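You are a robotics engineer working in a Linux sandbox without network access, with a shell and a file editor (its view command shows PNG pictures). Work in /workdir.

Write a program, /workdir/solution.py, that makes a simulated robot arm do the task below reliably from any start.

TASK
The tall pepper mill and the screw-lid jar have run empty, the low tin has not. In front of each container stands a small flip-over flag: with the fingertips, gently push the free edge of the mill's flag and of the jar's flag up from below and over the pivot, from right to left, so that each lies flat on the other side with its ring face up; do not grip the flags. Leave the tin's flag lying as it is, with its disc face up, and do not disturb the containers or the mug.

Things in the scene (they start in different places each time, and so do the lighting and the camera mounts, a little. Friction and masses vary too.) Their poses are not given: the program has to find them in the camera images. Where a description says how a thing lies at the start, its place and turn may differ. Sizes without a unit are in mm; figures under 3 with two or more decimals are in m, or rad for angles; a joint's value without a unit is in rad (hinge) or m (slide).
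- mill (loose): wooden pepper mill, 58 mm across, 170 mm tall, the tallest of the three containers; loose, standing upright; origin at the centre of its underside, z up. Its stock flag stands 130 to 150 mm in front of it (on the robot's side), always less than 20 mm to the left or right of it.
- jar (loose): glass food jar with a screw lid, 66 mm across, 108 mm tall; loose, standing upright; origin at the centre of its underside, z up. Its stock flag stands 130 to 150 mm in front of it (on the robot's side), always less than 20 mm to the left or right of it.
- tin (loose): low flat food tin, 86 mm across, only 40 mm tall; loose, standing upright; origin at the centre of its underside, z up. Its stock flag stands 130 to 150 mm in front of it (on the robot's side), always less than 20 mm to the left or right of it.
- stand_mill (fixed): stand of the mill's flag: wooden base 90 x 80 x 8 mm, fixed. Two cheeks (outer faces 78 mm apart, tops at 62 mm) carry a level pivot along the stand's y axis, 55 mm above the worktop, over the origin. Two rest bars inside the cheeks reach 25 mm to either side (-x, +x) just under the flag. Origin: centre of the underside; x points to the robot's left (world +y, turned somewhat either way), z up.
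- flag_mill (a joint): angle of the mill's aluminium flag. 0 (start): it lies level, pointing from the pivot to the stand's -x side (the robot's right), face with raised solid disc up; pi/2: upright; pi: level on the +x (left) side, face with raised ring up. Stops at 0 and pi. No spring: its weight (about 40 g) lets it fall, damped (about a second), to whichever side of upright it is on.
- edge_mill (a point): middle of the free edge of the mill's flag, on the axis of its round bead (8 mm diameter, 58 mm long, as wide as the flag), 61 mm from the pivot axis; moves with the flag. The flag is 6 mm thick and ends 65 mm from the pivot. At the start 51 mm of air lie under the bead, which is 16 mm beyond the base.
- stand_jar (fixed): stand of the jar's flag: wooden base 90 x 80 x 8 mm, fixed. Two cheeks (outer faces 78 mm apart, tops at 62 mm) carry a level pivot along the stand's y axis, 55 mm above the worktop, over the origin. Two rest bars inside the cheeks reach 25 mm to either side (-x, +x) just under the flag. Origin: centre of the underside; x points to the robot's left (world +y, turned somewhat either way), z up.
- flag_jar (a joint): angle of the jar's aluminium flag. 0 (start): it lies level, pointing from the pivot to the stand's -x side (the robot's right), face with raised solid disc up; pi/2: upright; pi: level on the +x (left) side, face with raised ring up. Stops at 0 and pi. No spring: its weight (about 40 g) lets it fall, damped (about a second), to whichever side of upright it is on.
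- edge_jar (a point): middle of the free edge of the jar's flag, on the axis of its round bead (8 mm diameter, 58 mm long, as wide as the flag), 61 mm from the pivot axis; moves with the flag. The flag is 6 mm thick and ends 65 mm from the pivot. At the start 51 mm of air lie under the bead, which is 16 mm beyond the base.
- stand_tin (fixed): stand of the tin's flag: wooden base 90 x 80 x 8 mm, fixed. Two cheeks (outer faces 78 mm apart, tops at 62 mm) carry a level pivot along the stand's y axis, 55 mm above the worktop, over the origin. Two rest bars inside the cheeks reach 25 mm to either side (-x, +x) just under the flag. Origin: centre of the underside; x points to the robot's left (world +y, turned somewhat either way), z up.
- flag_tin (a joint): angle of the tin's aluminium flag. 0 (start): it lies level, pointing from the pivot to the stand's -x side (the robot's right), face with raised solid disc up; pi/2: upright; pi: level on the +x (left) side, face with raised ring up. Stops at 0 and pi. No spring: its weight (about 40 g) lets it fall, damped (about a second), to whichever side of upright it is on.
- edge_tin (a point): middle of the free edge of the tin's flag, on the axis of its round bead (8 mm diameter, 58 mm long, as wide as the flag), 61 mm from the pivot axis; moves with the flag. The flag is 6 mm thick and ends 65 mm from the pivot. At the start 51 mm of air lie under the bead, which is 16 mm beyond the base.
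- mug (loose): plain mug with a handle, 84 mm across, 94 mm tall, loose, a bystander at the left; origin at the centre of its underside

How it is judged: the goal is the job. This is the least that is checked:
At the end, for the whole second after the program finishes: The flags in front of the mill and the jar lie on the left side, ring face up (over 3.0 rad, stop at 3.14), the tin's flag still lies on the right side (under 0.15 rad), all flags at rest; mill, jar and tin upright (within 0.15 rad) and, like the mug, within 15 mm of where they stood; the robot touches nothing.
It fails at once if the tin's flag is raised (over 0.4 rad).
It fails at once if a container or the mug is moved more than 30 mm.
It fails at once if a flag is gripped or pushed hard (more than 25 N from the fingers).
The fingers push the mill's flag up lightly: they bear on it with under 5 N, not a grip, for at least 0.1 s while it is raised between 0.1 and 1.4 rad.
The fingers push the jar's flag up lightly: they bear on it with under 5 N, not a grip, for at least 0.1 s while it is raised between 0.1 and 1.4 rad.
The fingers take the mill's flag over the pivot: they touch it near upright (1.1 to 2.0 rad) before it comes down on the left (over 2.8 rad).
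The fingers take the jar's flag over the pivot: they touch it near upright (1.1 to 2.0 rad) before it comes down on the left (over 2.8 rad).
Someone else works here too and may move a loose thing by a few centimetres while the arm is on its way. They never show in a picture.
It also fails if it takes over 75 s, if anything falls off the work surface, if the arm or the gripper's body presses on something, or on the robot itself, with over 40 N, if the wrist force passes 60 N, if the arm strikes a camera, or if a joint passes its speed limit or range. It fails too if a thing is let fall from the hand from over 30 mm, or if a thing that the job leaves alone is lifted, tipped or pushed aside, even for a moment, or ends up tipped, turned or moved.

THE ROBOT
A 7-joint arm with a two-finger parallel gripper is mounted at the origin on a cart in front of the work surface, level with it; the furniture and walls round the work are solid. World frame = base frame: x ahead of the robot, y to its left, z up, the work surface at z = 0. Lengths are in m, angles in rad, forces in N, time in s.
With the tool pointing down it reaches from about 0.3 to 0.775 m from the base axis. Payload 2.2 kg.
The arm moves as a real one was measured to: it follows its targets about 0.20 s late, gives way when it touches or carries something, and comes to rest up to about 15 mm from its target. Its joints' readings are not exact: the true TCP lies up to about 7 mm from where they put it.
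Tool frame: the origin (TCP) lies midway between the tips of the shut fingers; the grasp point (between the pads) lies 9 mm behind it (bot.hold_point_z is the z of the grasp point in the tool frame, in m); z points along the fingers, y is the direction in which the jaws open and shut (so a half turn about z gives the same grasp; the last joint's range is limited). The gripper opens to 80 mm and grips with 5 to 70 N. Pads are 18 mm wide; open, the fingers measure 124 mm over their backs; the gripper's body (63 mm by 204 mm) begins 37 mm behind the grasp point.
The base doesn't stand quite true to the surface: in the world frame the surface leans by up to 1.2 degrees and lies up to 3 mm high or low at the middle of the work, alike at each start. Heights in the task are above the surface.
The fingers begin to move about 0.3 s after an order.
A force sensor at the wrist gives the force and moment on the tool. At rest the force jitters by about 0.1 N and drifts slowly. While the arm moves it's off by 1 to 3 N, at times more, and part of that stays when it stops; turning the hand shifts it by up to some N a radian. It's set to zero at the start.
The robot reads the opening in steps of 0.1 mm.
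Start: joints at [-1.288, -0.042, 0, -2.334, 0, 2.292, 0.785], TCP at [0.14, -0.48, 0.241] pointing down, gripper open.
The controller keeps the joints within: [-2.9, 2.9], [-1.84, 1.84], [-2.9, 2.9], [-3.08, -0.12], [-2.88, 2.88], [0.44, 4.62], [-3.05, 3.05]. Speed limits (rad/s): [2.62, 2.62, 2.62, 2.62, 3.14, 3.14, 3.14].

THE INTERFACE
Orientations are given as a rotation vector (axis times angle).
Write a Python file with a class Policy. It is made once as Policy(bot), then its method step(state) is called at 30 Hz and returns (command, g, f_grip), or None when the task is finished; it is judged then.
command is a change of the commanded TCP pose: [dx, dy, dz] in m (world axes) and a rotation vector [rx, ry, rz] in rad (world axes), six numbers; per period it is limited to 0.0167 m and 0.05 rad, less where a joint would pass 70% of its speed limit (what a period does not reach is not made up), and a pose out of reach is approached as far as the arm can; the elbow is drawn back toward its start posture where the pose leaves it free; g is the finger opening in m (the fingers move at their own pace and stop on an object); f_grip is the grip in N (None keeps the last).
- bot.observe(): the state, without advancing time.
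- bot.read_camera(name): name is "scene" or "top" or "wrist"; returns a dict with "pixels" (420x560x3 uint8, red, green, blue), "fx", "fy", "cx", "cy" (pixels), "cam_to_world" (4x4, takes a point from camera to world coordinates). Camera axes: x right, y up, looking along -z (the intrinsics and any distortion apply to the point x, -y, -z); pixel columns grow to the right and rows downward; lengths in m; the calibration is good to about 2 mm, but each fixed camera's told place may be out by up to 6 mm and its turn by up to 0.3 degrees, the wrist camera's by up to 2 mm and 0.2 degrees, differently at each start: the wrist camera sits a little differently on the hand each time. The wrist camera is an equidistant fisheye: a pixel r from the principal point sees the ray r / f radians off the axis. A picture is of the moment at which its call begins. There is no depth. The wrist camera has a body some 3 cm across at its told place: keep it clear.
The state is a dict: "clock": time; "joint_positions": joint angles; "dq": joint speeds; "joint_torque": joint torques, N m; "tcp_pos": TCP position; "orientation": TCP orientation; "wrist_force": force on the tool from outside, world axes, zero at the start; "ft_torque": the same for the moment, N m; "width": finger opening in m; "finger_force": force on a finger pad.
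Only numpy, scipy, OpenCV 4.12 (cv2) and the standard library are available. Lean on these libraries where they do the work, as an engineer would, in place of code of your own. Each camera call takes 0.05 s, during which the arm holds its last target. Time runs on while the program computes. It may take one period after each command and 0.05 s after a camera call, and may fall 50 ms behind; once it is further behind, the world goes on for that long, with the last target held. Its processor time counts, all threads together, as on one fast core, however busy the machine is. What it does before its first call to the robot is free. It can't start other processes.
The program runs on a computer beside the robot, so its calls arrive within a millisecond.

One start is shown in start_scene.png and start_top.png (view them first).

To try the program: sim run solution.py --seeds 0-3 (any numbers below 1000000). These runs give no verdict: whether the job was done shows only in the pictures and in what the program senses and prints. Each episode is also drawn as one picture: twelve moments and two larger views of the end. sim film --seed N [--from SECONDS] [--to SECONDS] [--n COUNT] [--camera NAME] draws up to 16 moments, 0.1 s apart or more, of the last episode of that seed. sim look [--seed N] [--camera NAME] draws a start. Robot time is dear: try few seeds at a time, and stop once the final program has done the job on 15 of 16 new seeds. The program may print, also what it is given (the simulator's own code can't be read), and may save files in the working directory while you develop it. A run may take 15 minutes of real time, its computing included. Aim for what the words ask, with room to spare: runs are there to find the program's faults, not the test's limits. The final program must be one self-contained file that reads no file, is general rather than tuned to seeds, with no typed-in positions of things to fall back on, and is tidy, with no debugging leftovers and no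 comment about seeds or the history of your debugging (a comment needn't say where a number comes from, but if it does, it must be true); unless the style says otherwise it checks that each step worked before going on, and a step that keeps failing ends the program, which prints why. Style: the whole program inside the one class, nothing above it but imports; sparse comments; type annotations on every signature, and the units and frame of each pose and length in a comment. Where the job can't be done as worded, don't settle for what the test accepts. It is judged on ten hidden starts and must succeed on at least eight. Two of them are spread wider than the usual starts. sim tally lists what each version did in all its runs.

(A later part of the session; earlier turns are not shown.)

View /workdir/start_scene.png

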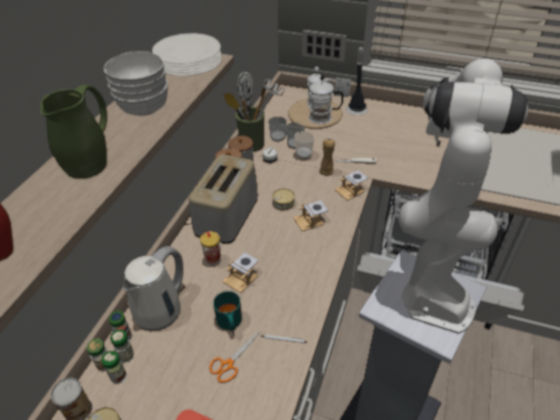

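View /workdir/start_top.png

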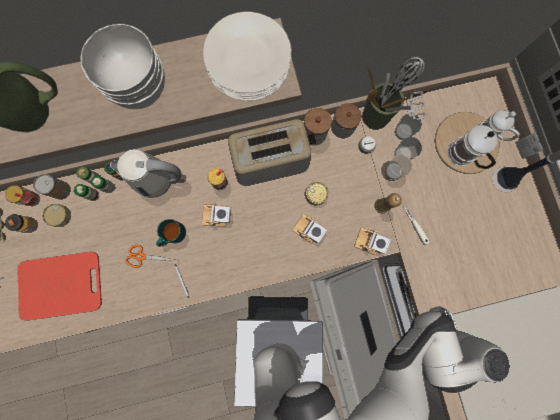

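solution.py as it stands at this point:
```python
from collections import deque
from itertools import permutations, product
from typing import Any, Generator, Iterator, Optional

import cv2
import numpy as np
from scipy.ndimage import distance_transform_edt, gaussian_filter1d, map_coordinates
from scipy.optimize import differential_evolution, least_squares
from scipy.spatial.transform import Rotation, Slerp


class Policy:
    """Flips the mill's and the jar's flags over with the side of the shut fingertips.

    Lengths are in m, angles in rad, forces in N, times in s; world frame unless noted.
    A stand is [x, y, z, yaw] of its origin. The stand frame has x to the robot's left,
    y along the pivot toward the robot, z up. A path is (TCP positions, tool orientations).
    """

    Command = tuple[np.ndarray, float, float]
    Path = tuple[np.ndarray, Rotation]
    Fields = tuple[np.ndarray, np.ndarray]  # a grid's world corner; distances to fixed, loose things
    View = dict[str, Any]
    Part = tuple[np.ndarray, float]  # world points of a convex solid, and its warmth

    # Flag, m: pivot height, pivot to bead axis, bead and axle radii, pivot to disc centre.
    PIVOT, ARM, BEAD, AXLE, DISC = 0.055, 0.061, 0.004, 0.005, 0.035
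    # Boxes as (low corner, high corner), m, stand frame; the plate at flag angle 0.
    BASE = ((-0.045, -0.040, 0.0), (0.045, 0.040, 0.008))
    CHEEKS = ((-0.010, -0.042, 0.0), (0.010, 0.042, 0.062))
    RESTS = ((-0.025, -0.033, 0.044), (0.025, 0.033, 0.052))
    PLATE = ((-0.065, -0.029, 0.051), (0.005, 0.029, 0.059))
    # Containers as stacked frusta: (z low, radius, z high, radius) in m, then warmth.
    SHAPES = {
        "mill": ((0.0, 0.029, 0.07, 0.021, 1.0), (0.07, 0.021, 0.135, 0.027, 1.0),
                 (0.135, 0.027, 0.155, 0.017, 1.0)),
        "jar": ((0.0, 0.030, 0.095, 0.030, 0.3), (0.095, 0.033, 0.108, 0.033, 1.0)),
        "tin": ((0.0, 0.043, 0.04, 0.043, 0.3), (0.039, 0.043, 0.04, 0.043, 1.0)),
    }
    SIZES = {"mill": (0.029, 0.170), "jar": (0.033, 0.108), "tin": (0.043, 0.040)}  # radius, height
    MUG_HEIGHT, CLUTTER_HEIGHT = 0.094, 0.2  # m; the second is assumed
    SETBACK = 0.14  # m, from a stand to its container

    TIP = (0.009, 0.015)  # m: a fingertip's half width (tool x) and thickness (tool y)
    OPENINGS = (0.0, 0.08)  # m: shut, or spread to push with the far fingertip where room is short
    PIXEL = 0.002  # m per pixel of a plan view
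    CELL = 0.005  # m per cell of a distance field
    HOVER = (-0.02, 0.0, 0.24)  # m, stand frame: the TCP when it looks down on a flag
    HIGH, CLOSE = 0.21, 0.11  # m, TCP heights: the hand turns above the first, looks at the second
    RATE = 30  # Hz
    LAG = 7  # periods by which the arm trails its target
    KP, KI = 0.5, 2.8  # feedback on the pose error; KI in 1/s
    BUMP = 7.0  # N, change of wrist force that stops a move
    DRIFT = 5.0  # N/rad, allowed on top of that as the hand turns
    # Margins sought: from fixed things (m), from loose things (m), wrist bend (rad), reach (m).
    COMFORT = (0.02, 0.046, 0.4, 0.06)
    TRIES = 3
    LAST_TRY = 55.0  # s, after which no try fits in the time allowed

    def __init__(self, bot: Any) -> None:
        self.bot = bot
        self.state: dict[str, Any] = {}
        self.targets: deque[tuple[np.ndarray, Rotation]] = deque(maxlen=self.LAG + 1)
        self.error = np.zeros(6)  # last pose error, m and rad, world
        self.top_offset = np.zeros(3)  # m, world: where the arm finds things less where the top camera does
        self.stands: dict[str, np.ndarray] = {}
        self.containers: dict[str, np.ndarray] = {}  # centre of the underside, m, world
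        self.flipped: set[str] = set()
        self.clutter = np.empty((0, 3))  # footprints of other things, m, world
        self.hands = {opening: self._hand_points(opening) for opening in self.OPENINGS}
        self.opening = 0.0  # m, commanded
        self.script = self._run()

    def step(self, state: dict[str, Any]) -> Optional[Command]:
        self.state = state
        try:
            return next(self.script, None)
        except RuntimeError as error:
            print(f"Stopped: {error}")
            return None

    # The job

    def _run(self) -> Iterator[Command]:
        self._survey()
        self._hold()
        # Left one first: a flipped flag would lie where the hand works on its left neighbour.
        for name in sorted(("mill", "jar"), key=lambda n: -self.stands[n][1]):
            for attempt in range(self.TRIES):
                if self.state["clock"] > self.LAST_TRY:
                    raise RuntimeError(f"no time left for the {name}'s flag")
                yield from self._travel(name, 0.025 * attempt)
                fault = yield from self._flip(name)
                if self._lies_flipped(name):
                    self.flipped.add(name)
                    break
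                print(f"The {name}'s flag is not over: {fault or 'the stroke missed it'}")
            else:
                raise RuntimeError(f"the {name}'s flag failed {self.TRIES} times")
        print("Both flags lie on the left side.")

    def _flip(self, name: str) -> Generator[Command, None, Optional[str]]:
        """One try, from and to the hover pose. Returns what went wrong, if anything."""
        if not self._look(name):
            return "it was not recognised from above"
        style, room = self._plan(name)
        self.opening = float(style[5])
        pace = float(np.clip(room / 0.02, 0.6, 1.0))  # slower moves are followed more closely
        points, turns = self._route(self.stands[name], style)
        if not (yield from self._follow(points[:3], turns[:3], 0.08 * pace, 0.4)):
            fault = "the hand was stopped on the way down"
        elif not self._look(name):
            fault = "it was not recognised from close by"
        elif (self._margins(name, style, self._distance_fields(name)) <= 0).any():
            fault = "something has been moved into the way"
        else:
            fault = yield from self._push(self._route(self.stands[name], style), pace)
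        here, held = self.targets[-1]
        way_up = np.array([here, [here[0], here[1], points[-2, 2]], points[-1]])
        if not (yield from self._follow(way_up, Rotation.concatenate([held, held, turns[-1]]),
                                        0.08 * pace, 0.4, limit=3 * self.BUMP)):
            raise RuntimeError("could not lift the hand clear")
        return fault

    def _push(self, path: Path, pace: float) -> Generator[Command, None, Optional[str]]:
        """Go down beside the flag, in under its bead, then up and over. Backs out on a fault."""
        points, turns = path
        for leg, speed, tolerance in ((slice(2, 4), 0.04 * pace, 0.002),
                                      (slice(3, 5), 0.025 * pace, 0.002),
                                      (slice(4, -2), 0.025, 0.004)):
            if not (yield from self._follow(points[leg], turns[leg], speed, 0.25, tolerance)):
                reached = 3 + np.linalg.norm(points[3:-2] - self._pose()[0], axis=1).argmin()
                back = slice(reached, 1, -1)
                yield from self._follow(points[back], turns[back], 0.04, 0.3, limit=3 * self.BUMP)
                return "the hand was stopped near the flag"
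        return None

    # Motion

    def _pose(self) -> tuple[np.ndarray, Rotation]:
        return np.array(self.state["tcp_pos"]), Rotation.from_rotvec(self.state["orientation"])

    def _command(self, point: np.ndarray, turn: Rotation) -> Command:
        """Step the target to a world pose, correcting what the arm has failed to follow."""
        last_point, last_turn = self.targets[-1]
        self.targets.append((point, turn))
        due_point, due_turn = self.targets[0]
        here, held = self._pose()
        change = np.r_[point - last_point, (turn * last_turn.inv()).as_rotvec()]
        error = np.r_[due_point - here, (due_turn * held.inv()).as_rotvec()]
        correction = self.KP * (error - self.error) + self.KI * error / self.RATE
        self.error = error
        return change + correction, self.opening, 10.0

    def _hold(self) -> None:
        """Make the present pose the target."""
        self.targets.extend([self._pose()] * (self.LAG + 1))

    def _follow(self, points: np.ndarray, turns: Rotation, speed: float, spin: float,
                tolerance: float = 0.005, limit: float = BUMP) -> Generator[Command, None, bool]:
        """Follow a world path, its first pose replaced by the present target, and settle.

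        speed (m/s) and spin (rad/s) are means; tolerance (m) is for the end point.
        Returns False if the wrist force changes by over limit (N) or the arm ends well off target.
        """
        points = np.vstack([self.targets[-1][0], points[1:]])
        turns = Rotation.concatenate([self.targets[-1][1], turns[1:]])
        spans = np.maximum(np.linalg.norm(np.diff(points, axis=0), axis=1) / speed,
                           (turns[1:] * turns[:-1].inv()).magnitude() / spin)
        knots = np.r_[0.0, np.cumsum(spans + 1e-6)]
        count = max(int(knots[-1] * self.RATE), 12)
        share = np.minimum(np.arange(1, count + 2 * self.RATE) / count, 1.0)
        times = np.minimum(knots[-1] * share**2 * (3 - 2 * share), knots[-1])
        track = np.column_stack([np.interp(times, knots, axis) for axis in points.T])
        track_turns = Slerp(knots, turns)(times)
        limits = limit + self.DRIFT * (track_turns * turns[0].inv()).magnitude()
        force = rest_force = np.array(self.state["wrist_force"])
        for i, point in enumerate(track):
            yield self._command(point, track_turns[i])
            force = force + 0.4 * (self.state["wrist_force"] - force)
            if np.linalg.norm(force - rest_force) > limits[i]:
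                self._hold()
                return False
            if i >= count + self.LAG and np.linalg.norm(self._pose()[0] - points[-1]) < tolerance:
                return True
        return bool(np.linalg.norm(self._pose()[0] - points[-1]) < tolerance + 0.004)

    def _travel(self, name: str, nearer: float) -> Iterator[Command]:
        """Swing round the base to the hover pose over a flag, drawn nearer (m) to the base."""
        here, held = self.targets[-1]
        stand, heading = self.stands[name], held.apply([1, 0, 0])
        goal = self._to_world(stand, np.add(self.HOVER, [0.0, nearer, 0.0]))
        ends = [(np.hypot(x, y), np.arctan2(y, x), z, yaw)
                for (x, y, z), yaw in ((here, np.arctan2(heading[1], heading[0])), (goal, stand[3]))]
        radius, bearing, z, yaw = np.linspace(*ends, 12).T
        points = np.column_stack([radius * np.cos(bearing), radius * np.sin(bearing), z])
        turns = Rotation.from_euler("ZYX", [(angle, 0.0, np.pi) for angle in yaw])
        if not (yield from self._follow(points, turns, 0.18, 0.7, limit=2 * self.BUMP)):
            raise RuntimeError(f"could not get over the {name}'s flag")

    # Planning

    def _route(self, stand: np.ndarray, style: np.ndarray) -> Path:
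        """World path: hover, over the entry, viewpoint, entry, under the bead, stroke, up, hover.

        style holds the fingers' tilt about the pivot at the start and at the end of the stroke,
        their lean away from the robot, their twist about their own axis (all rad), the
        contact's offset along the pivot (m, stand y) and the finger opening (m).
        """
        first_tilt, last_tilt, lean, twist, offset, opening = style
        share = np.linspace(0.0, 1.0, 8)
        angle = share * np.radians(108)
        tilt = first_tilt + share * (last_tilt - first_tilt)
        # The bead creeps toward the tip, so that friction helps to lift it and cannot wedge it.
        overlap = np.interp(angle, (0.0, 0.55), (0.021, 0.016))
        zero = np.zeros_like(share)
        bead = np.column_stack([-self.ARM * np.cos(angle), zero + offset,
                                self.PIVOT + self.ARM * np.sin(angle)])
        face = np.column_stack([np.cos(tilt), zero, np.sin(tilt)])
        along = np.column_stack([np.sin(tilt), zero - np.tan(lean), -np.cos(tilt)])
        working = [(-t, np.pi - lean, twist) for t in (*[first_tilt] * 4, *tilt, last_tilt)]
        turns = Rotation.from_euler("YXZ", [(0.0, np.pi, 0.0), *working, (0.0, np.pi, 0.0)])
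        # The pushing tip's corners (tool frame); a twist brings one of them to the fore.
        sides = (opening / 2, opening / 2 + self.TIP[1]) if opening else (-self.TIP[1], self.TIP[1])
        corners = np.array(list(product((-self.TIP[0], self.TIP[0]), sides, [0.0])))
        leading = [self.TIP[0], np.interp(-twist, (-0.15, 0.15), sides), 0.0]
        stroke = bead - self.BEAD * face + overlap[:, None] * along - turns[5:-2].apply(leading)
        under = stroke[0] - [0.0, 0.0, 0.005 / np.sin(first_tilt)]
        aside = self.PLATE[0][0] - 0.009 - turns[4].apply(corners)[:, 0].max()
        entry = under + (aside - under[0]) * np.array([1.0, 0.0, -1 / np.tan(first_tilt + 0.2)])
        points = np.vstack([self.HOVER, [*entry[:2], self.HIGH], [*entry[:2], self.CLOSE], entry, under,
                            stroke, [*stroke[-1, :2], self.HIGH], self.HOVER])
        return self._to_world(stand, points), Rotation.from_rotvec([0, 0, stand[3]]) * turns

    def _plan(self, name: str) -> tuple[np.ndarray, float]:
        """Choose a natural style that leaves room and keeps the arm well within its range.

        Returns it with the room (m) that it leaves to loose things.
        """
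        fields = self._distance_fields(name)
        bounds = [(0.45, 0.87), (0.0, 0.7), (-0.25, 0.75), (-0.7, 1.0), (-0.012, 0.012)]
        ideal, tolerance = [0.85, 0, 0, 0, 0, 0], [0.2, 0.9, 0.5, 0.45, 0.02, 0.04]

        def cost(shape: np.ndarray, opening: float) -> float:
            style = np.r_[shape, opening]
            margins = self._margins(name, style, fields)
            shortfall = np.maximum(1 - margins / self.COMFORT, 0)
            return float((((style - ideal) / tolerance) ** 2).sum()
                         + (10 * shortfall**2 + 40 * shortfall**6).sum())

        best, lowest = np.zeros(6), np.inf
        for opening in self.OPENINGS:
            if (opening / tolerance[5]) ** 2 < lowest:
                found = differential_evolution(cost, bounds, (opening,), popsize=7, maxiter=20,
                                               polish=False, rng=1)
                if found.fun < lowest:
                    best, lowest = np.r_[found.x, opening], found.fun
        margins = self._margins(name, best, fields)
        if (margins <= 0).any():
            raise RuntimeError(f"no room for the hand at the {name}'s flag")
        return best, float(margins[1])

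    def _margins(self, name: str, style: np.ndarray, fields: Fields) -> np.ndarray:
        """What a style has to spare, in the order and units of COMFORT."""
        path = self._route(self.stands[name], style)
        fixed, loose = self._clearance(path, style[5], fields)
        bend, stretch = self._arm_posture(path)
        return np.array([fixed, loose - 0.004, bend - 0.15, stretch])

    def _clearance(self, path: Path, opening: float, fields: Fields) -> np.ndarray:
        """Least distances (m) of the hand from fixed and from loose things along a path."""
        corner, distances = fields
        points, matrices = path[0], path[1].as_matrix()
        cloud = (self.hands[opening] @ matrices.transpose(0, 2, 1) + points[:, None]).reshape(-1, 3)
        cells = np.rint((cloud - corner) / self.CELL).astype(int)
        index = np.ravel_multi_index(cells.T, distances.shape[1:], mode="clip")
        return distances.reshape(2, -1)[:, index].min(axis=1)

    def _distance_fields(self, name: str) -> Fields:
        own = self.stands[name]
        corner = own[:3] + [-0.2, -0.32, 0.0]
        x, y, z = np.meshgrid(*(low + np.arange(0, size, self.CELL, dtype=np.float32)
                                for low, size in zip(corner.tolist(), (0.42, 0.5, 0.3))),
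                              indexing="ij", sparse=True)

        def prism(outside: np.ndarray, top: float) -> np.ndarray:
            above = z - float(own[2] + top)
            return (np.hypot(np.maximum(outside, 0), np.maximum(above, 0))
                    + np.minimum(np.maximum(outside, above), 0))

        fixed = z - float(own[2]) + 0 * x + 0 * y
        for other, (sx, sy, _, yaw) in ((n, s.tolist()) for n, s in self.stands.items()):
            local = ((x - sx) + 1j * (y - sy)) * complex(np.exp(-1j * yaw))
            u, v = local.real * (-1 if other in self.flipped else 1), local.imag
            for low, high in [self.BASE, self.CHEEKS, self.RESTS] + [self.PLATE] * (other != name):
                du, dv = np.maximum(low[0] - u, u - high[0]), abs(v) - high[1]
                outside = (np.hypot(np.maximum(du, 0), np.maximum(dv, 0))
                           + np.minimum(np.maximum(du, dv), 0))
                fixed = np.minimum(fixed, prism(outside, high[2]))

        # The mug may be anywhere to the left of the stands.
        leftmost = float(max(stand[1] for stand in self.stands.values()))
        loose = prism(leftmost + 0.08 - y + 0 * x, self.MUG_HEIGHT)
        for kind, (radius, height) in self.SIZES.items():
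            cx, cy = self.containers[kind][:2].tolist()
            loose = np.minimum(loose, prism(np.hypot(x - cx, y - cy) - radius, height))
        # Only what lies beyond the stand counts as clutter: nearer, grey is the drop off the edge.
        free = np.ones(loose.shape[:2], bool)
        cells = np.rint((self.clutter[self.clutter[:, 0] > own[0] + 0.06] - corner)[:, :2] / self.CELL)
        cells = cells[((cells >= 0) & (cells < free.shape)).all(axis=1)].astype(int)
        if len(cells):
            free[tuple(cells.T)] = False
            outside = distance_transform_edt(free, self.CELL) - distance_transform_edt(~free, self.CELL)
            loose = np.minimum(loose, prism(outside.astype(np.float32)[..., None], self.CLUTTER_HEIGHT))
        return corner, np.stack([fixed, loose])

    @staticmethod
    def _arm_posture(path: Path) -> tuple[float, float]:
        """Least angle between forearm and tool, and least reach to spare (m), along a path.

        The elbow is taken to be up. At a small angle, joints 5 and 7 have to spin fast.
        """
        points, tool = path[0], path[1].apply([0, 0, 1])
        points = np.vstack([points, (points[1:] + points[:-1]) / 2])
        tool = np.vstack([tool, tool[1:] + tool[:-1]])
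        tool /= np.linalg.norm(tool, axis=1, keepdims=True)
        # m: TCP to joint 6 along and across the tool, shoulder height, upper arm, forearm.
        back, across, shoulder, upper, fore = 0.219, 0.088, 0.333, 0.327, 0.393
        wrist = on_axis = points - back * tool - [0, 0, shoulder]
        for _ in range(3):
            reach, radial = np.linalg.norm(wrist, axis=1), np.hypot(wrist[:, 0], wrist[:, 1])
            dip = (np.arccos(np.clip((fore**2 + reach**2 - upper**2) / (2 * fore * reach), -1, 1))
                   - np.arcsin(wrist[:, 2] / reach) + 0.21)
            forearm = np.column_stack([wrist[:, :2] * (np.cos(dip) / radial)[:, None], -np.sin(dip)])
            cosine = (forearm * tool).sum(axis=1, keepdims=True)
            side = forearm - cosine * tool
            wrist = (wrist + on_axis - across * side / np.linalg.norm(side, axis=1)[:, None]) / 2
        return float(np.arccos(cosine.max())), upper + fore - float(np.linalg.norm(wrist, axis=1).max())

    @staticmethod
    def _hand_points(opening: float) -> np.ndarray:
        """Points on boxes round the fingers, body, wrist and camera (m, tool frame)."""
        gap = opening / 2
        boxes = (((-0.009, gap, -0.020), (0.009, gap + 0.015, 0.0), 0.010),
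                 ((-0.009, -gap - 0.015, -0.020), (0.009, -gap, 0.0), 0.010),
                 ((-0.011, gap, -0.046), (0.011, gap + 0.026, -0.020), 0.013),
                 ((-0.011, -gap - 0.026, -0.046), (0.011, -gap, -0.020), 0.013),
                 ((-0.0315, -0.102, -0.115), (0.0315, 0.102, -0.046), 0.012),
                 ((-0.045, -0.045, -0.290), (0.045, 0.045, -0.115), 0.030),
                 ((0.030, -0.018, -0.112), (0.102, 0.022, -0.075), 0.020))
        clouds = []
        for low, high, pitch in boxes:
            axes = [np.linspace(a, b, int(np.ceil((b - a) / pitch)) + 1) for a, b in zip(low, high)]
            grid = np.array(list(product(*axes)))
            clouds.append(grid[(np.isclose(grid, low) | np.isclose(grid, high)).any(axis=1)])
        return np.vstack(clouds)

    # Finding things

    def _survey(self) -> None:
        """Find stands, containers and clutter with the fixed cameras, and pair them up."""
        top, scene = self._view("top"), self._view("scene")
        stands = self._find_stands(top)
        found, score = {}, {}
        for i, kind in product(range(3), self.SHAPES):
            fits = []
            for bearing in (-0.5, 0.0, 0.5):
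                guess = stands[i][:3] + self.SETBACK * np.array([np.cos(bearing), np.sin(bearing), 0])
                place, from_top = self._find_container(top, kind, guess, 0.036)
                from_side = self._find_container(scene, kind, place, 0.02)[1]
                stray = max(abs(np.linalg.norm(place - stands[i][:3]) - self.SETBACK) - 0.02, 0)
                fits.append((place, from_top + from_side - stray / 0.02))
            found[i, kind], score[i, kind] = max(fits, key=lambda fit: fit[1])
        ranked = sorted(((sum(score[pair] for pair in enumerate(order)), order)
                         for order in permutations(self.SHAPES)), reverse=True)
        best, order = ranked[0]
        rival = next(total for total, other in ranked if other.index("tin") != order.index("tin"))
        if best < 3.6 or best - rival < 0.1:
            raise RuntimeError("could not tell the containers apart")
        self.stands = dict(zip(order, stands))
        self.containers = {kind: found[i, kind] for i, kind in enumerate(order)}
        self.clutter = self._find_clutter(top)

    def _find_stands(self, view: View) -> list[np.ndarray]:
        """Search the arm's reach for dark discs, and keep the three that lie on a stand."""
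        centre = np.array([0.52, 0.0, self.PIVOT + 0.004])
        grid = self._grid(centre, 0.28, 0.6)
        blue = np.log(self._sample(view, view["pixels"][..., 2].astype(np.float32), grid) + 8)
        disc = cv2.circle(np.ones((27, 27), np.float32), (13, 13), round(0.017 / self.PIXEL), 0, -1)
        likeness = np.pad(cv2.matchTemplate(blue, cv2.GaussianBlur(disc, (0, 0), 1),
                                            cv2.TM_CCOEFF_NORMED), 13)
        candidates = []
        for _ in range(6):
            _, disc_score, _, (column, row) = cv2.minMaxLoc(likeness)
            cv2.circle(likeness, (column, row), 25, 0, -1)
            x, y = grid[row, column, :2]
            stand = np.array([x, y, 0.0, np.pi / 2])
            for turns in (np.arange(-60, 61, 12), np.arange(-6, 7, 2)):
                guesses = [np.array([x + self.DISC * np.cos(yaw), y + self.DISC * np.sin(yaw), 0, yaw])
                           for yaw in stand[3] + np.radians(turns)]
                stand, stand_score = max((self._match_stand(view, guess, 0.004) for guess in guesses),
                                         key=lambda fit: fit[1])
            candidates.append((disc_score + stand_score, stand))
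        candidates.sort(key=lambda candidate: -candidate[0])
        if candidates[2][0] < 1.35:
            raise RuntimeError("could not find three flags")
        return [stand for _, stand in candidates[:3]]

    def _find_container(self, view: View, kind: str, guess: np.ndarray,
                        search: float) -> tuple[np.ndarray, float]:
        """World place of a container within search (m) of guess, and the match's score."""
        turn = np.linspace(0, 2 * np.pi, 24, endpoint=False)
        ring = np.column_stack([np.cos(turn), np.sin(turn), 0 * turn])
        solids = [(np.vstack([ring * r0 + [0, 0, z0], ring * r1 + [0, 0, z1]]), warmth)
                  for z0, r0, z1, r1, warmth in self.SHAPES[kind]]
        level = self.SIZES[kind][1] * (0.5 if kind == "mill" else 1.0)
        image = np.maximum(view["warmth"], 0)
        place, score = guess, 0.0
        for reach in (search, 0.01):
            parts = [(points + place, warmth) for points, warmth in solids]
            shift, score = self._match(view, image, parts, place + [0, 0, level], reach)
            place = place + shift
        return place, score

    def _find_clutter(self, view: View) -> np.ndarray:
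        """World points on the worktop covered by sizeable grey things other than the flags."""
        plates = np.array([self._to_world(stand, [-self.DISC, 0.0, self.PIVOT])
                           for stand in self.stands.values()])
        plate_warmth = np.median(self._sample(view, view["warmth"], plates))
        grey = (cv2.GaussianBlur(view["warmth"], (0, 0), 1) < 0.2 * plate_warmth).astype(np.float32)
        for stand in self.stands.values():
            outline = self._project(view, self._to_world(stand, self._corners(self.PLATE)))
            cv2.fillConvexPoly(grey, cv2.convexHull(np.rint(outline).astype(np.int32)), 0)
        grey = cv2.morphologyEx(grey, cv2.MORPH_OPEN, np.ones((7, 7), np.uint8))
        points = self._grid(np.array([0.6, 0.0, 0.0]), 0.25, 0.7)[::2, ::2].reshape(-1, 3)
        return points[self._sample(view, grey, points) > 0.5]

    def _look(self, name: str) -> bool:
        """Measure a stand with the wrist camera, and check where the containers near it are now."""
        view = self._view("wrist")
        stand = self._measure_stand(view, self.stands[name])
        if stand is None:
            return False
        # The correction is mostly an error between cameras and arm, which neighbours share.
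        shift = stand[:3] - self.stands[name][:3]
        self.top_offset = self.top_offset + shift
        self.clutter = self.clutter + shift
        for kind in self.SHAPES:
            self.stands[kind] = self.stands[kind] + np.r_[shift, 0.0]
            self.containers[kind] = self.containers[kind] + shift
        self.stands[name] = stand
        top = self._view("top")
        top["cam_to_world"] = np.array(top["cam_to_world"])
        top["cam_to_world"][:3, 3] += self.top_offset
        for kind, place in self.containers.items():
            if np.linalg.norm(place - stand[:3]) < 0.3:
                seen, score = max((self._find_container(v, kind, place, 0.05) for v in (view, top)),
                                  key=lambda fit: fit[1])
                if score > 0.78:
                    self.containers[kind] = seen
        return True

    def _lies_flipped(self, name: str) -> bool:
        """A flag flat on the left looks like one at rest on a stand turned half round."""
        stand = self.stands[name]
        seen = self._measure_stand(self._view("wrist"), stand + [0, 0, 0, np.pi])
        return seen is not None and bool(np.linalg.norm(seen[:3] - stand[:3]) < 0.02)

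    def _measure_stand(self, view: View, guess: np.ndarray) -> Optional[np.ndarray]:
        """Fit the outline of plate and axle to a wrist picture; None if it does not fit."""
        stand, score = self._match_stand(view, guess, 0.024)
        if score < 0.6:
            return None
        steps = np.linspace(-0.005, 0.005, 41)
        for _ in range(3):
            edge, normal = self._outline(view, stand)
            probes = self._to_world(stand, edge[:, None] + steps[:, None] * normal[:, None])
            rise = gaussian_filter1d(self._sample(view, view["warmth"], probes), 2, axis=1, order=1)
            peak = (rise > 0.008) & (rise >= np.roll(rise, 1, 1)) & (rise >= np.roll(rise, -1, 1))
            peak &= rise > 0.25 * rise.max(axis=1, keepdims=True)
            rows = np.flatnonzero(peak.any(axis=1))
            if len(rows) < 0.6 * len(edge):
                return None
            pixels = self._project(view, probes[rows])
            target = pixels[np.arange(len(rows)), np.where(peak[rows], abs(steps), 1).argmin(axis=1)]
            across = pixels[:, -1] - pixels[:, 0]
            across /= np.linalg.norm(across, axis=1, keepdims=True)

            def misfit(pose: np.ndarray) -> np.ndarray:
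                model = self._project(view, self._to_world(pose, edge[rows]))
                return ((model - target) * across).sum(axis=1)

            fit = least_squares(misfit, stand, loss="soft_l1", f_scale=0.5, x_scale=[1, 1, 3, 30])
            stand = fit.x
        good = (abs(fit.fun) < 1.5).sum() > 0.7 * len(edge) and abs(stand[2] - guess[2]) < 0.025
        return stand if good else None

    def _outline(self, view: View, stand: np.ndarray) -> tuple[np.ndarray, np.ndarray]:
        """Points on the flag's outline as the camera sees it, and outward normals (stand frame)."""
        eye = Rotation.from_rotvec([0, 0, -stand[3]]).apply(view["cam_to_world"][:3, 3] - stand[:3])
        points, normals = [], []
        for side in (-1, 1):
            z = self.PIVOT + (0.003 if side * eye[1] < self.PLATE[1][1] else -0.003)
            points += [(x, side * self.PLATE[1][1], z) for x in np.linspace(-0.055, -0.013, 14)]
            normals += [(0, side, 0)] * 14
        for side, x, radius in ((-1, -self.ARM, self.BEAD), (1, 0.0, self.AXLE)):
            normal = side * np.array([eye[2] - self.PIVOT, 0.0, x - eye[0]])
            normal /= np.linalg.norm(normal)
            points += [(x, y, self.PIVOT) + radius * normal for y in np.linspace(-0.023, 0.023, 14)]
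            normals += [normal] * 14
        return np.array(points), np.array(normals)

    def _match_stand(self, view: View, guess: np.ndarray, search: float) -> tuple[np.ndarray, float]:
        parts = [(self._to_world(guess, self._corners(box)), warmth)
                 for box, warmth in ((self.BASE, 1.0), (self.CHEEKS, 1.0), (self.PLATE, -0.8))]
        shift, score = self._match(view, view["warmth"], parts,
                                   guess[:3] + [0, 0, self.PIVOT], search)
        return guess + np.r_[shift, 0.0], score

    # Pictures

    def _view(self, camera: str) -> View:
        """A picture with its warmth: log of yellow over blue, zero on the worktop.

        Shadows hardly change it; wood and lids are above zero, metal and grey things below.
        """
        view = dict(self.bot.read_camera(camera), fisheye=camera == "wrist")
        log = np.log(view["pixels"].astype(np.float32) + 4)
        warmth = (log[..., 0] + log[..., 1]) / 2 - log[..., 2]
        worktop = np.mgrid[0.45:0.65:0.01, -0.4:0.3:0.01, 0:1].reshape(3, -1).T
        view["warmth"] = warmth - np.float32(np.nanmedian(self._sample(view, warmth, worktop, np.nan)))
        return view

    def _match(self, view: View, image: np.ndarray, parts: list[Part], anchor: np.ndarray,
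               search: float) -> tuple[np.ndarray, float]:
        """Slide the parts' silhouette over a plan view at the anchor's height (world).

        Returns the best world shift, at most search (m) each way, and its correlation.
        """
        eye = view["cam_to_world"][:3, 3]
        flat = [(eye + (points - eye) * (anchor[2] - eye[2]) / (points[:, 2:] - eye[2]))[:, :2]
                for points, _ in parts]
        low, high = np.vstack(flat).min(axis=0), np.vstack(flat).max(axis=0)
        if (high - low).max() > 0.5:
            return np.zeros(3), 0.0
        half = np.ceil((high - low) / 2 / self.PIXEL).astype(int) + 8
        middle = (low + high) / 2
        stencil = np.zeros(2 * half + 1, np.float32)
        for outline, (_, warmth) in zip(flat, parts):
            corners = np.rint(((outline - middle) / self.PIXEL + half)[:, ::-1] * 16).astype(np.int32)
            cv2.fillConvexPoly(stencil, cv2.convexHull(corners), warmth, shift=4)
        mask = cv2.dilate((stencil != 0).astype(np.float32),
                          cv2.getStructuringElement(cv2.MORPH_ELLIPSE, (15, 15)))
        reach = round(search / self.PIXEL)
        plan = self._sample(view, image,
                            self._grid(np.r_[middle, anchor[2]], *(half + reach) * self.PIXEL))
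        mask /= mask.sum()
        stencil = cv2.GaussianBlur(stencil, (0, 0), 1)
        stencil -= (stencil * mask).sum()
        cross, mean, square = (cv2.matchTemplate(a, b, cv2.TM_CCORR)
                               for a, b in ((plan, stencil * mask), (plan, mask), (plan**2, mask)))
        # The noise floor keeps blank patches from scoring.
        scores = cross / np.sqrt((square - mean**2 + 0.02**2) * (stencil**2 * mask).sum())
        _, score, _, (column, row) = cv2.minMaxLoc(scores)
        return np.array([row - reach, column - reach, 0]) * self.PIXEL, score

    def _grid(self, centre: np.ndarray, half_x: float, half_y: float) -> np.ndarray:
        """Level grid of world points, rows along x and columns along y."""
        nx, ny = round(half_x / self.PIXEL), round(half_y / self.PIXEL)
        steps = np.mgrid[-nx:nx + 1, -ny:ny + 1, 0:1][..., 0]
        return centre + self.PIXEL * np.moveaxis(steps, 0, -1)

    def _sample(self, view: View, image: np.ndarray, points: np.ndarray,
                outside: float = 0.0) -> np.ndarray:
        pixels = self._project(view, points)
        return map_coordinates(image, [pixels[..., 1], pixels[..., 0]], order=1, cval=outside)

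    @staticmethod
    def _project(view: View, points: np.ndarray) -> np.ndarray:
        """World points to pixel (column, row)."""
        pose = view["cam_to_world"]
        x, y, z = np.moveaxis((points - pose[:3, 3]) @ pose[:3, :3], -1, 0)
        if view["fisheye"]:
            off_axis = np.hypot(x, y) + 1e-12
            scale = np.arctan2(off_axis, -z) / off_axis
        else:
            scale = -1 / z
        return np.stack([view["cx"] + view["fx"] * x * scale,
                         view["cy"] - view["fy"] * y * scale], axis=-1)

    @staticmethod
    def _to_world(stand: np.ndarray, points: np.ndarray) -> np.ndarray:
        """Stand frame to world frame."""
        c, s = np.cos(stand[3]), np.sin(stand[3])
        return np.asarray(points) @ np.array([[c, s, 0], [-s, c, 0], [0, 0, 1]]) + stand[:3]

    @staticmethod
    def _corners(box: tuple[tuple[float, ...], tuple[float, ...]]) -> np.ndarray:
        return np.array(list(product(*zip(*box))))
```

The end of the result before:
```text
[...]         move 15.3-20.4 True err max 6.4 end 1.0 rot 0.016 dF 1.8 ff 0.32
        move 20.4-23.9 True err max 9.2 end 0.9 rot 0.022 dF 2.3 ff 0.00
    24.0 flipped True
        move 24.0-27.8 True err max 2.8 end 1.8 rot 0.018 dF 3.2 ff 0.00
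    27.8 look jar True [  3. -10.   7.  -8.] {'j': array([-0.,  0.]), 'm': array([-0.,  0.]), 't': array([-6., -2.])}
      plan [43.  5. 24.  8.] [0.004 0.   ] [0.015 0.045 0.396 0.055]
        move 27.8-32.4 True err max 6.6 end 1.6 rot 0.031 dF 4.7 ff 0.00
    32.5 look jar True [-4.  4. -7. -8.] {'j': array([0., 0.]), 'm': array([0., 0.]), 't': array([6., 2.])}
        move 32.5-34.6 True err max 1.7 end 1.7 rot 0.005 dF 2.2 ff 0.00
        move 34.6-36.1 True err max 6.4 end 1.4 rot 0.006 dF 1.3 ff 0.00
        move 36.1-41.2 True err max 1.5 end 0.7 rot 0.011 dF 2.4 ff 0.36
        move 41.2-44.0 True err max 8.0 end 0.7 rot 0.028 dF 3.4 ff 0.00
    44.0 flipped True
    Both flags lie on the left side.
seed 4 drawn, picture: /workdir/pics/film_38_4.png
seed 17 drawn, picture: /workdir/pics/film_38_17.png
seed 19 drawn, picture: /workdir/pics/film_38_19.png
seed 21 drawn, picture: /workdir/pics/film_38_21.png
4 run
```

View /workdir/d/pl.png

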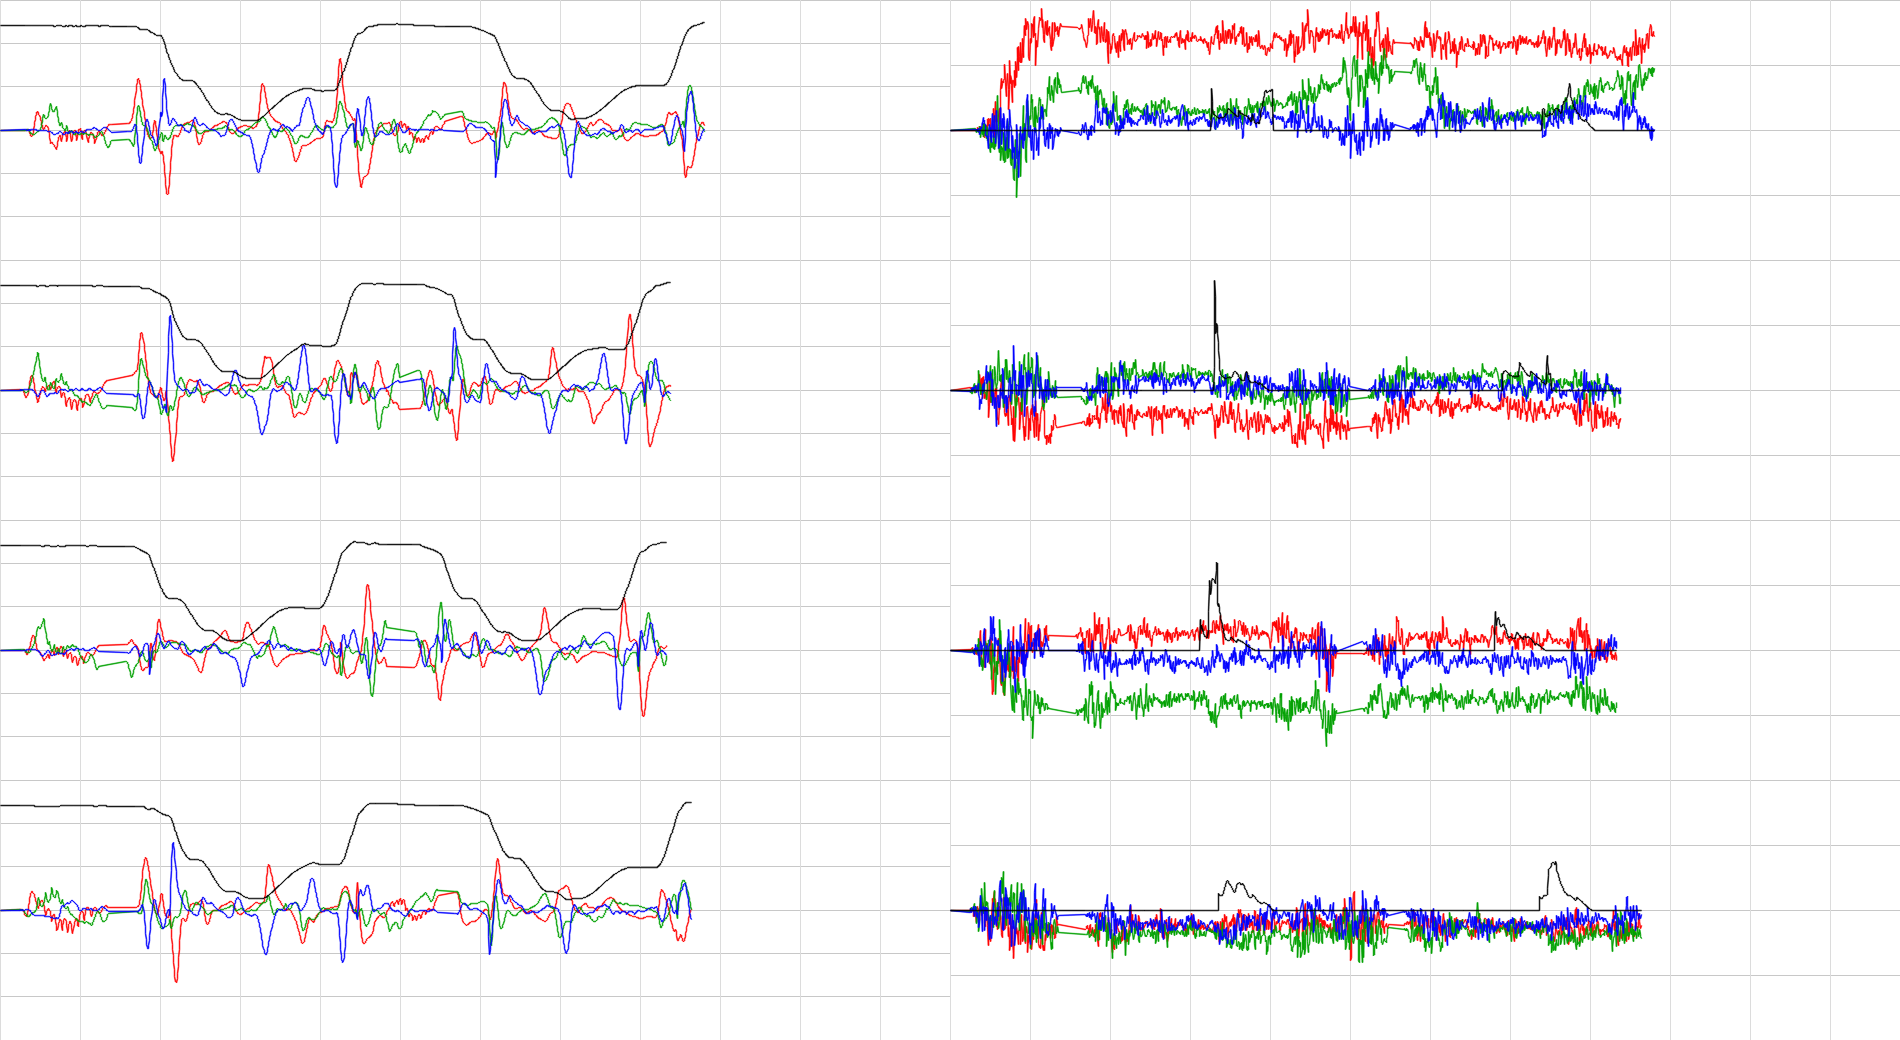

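```bash
cd /workdir; sim film --seed 21 --from 15.5 --to 20.5 --n 12 --camera wrist; sim film --seed 4 --from 17 --to 21.4 --n 12 --camera wrist
```

```text
picture: /workdir/pics/part_1_21.png
picture: /workdir/pics/part_2_4.png
```

View /workdir/pics/part_1_21.png

View /workdir/pics/part_2_4.png

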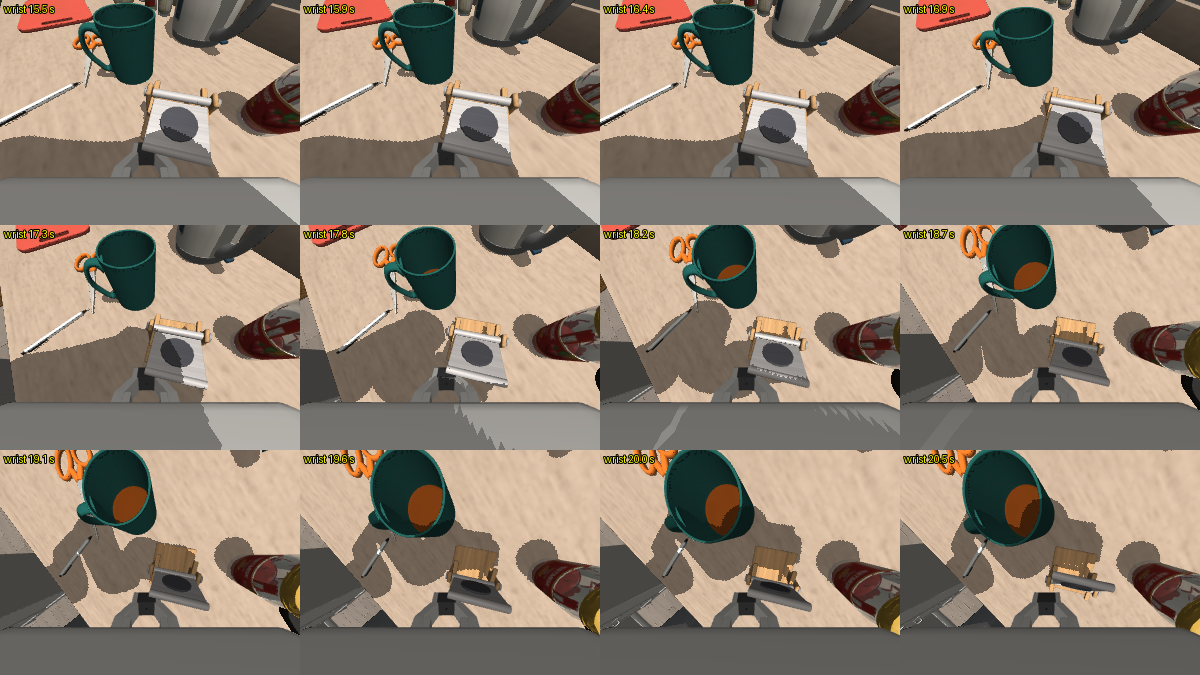

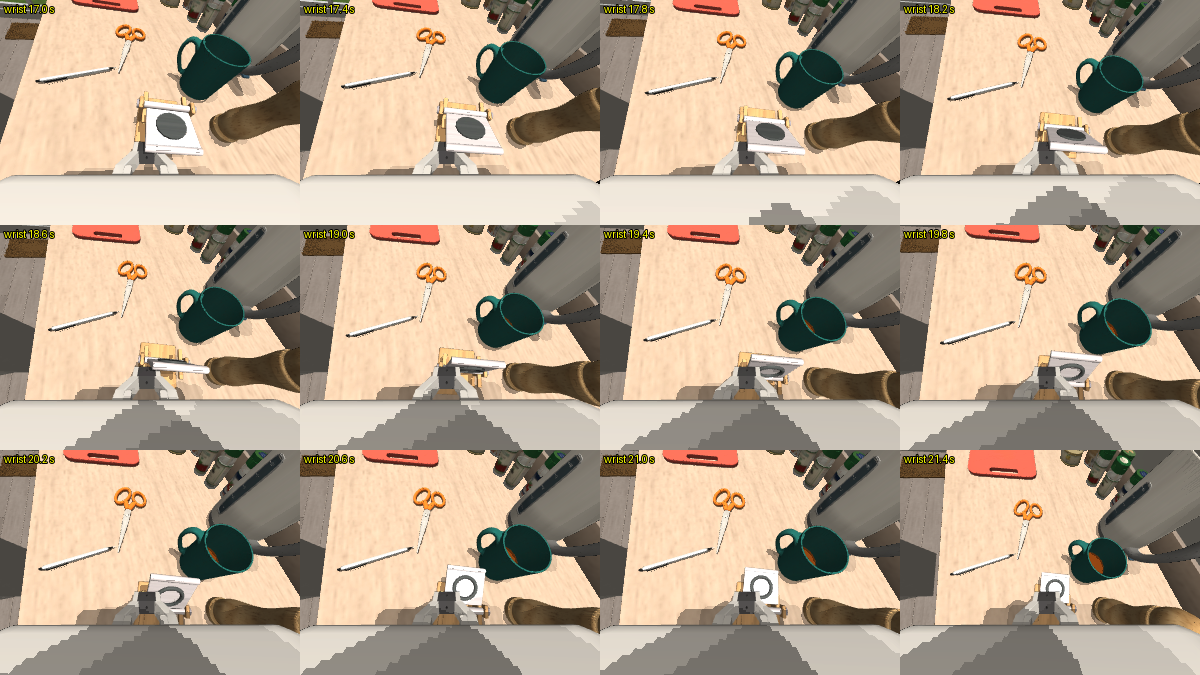

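```bash
cd /workdir; python3 - <<'E'
s=open('solution.py').read()
def rep(a,b):
    global s
    assert s.count(a)==1,a
    s=s.replace(a,b)
rep('''        stroke = bead - self.BEAD * face + overlap[:, None] * along - turns[5:-2].apply(leading)
''','''        tip = bead - self.BEAD * face + overlap[:, None] * along
        stroke = tip - turns[5:-2].apply(leading)
        stroke[:, 1] = (tip - turns[5:-2].apply(corners.mean(axis=0)))[:, 1]
''')
rep("contact's offset along the pivot","fingertip's offset along the pivot")
rep("(-0.012, 0.012)","(-0.008, 0.011)")
rep("        style, room = self._plan(name)\n","        from_above = self.stands[name]\n        style, room = self._plan(name)\n")
rep('''            fault = yield from self._push(self._route(self.stands[name], style), pace)
''','''            points, turns = self._route(self.stands[name], style)
            # The arm's errors depend on its posture: as the hand straightens, trust the first look.
            straightened = np.linspace(0.0, max(1 - style[1] / style[0], 0.0), len(points[5:-2]))
            points[5:-2] += np.outer(straightened, (from_above - self.stands[name])[:3])
            fault = yield from self._push((points, turns), pace)
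''')
open('solution.py','w').write(s)
E
OMP_NUM_THREADS=1 python3 plan.py | cut -c1-150
```

```text
multiprocessing.pool.RemoteTraceback: 
"""
Traceback (most recent call last):
  File "/workdir/plan.py", line 31, in job
    Q=[];q=drive(p,p._travel(n),q,Q);q=drive(p,p._flip(n),q,Q);Q=np.array(Q)
                   ~~~~~~~~~^^^
TypeError: Policy._travel() missing 1 required positional argument: 'nearer'
"""

The above exception was the direct cause of the following exception:

Traceback (most recent call last):
  File "/workdir/plan.py", line 37, in <module>
    print(''.join(Pool(4).map(job,range(28))))
                  ~~~~~~~~~~~^^^^^^^^^^^^^^^
TypeError: Policy._travel() missing 1 required positional argument: 'nearer'
```

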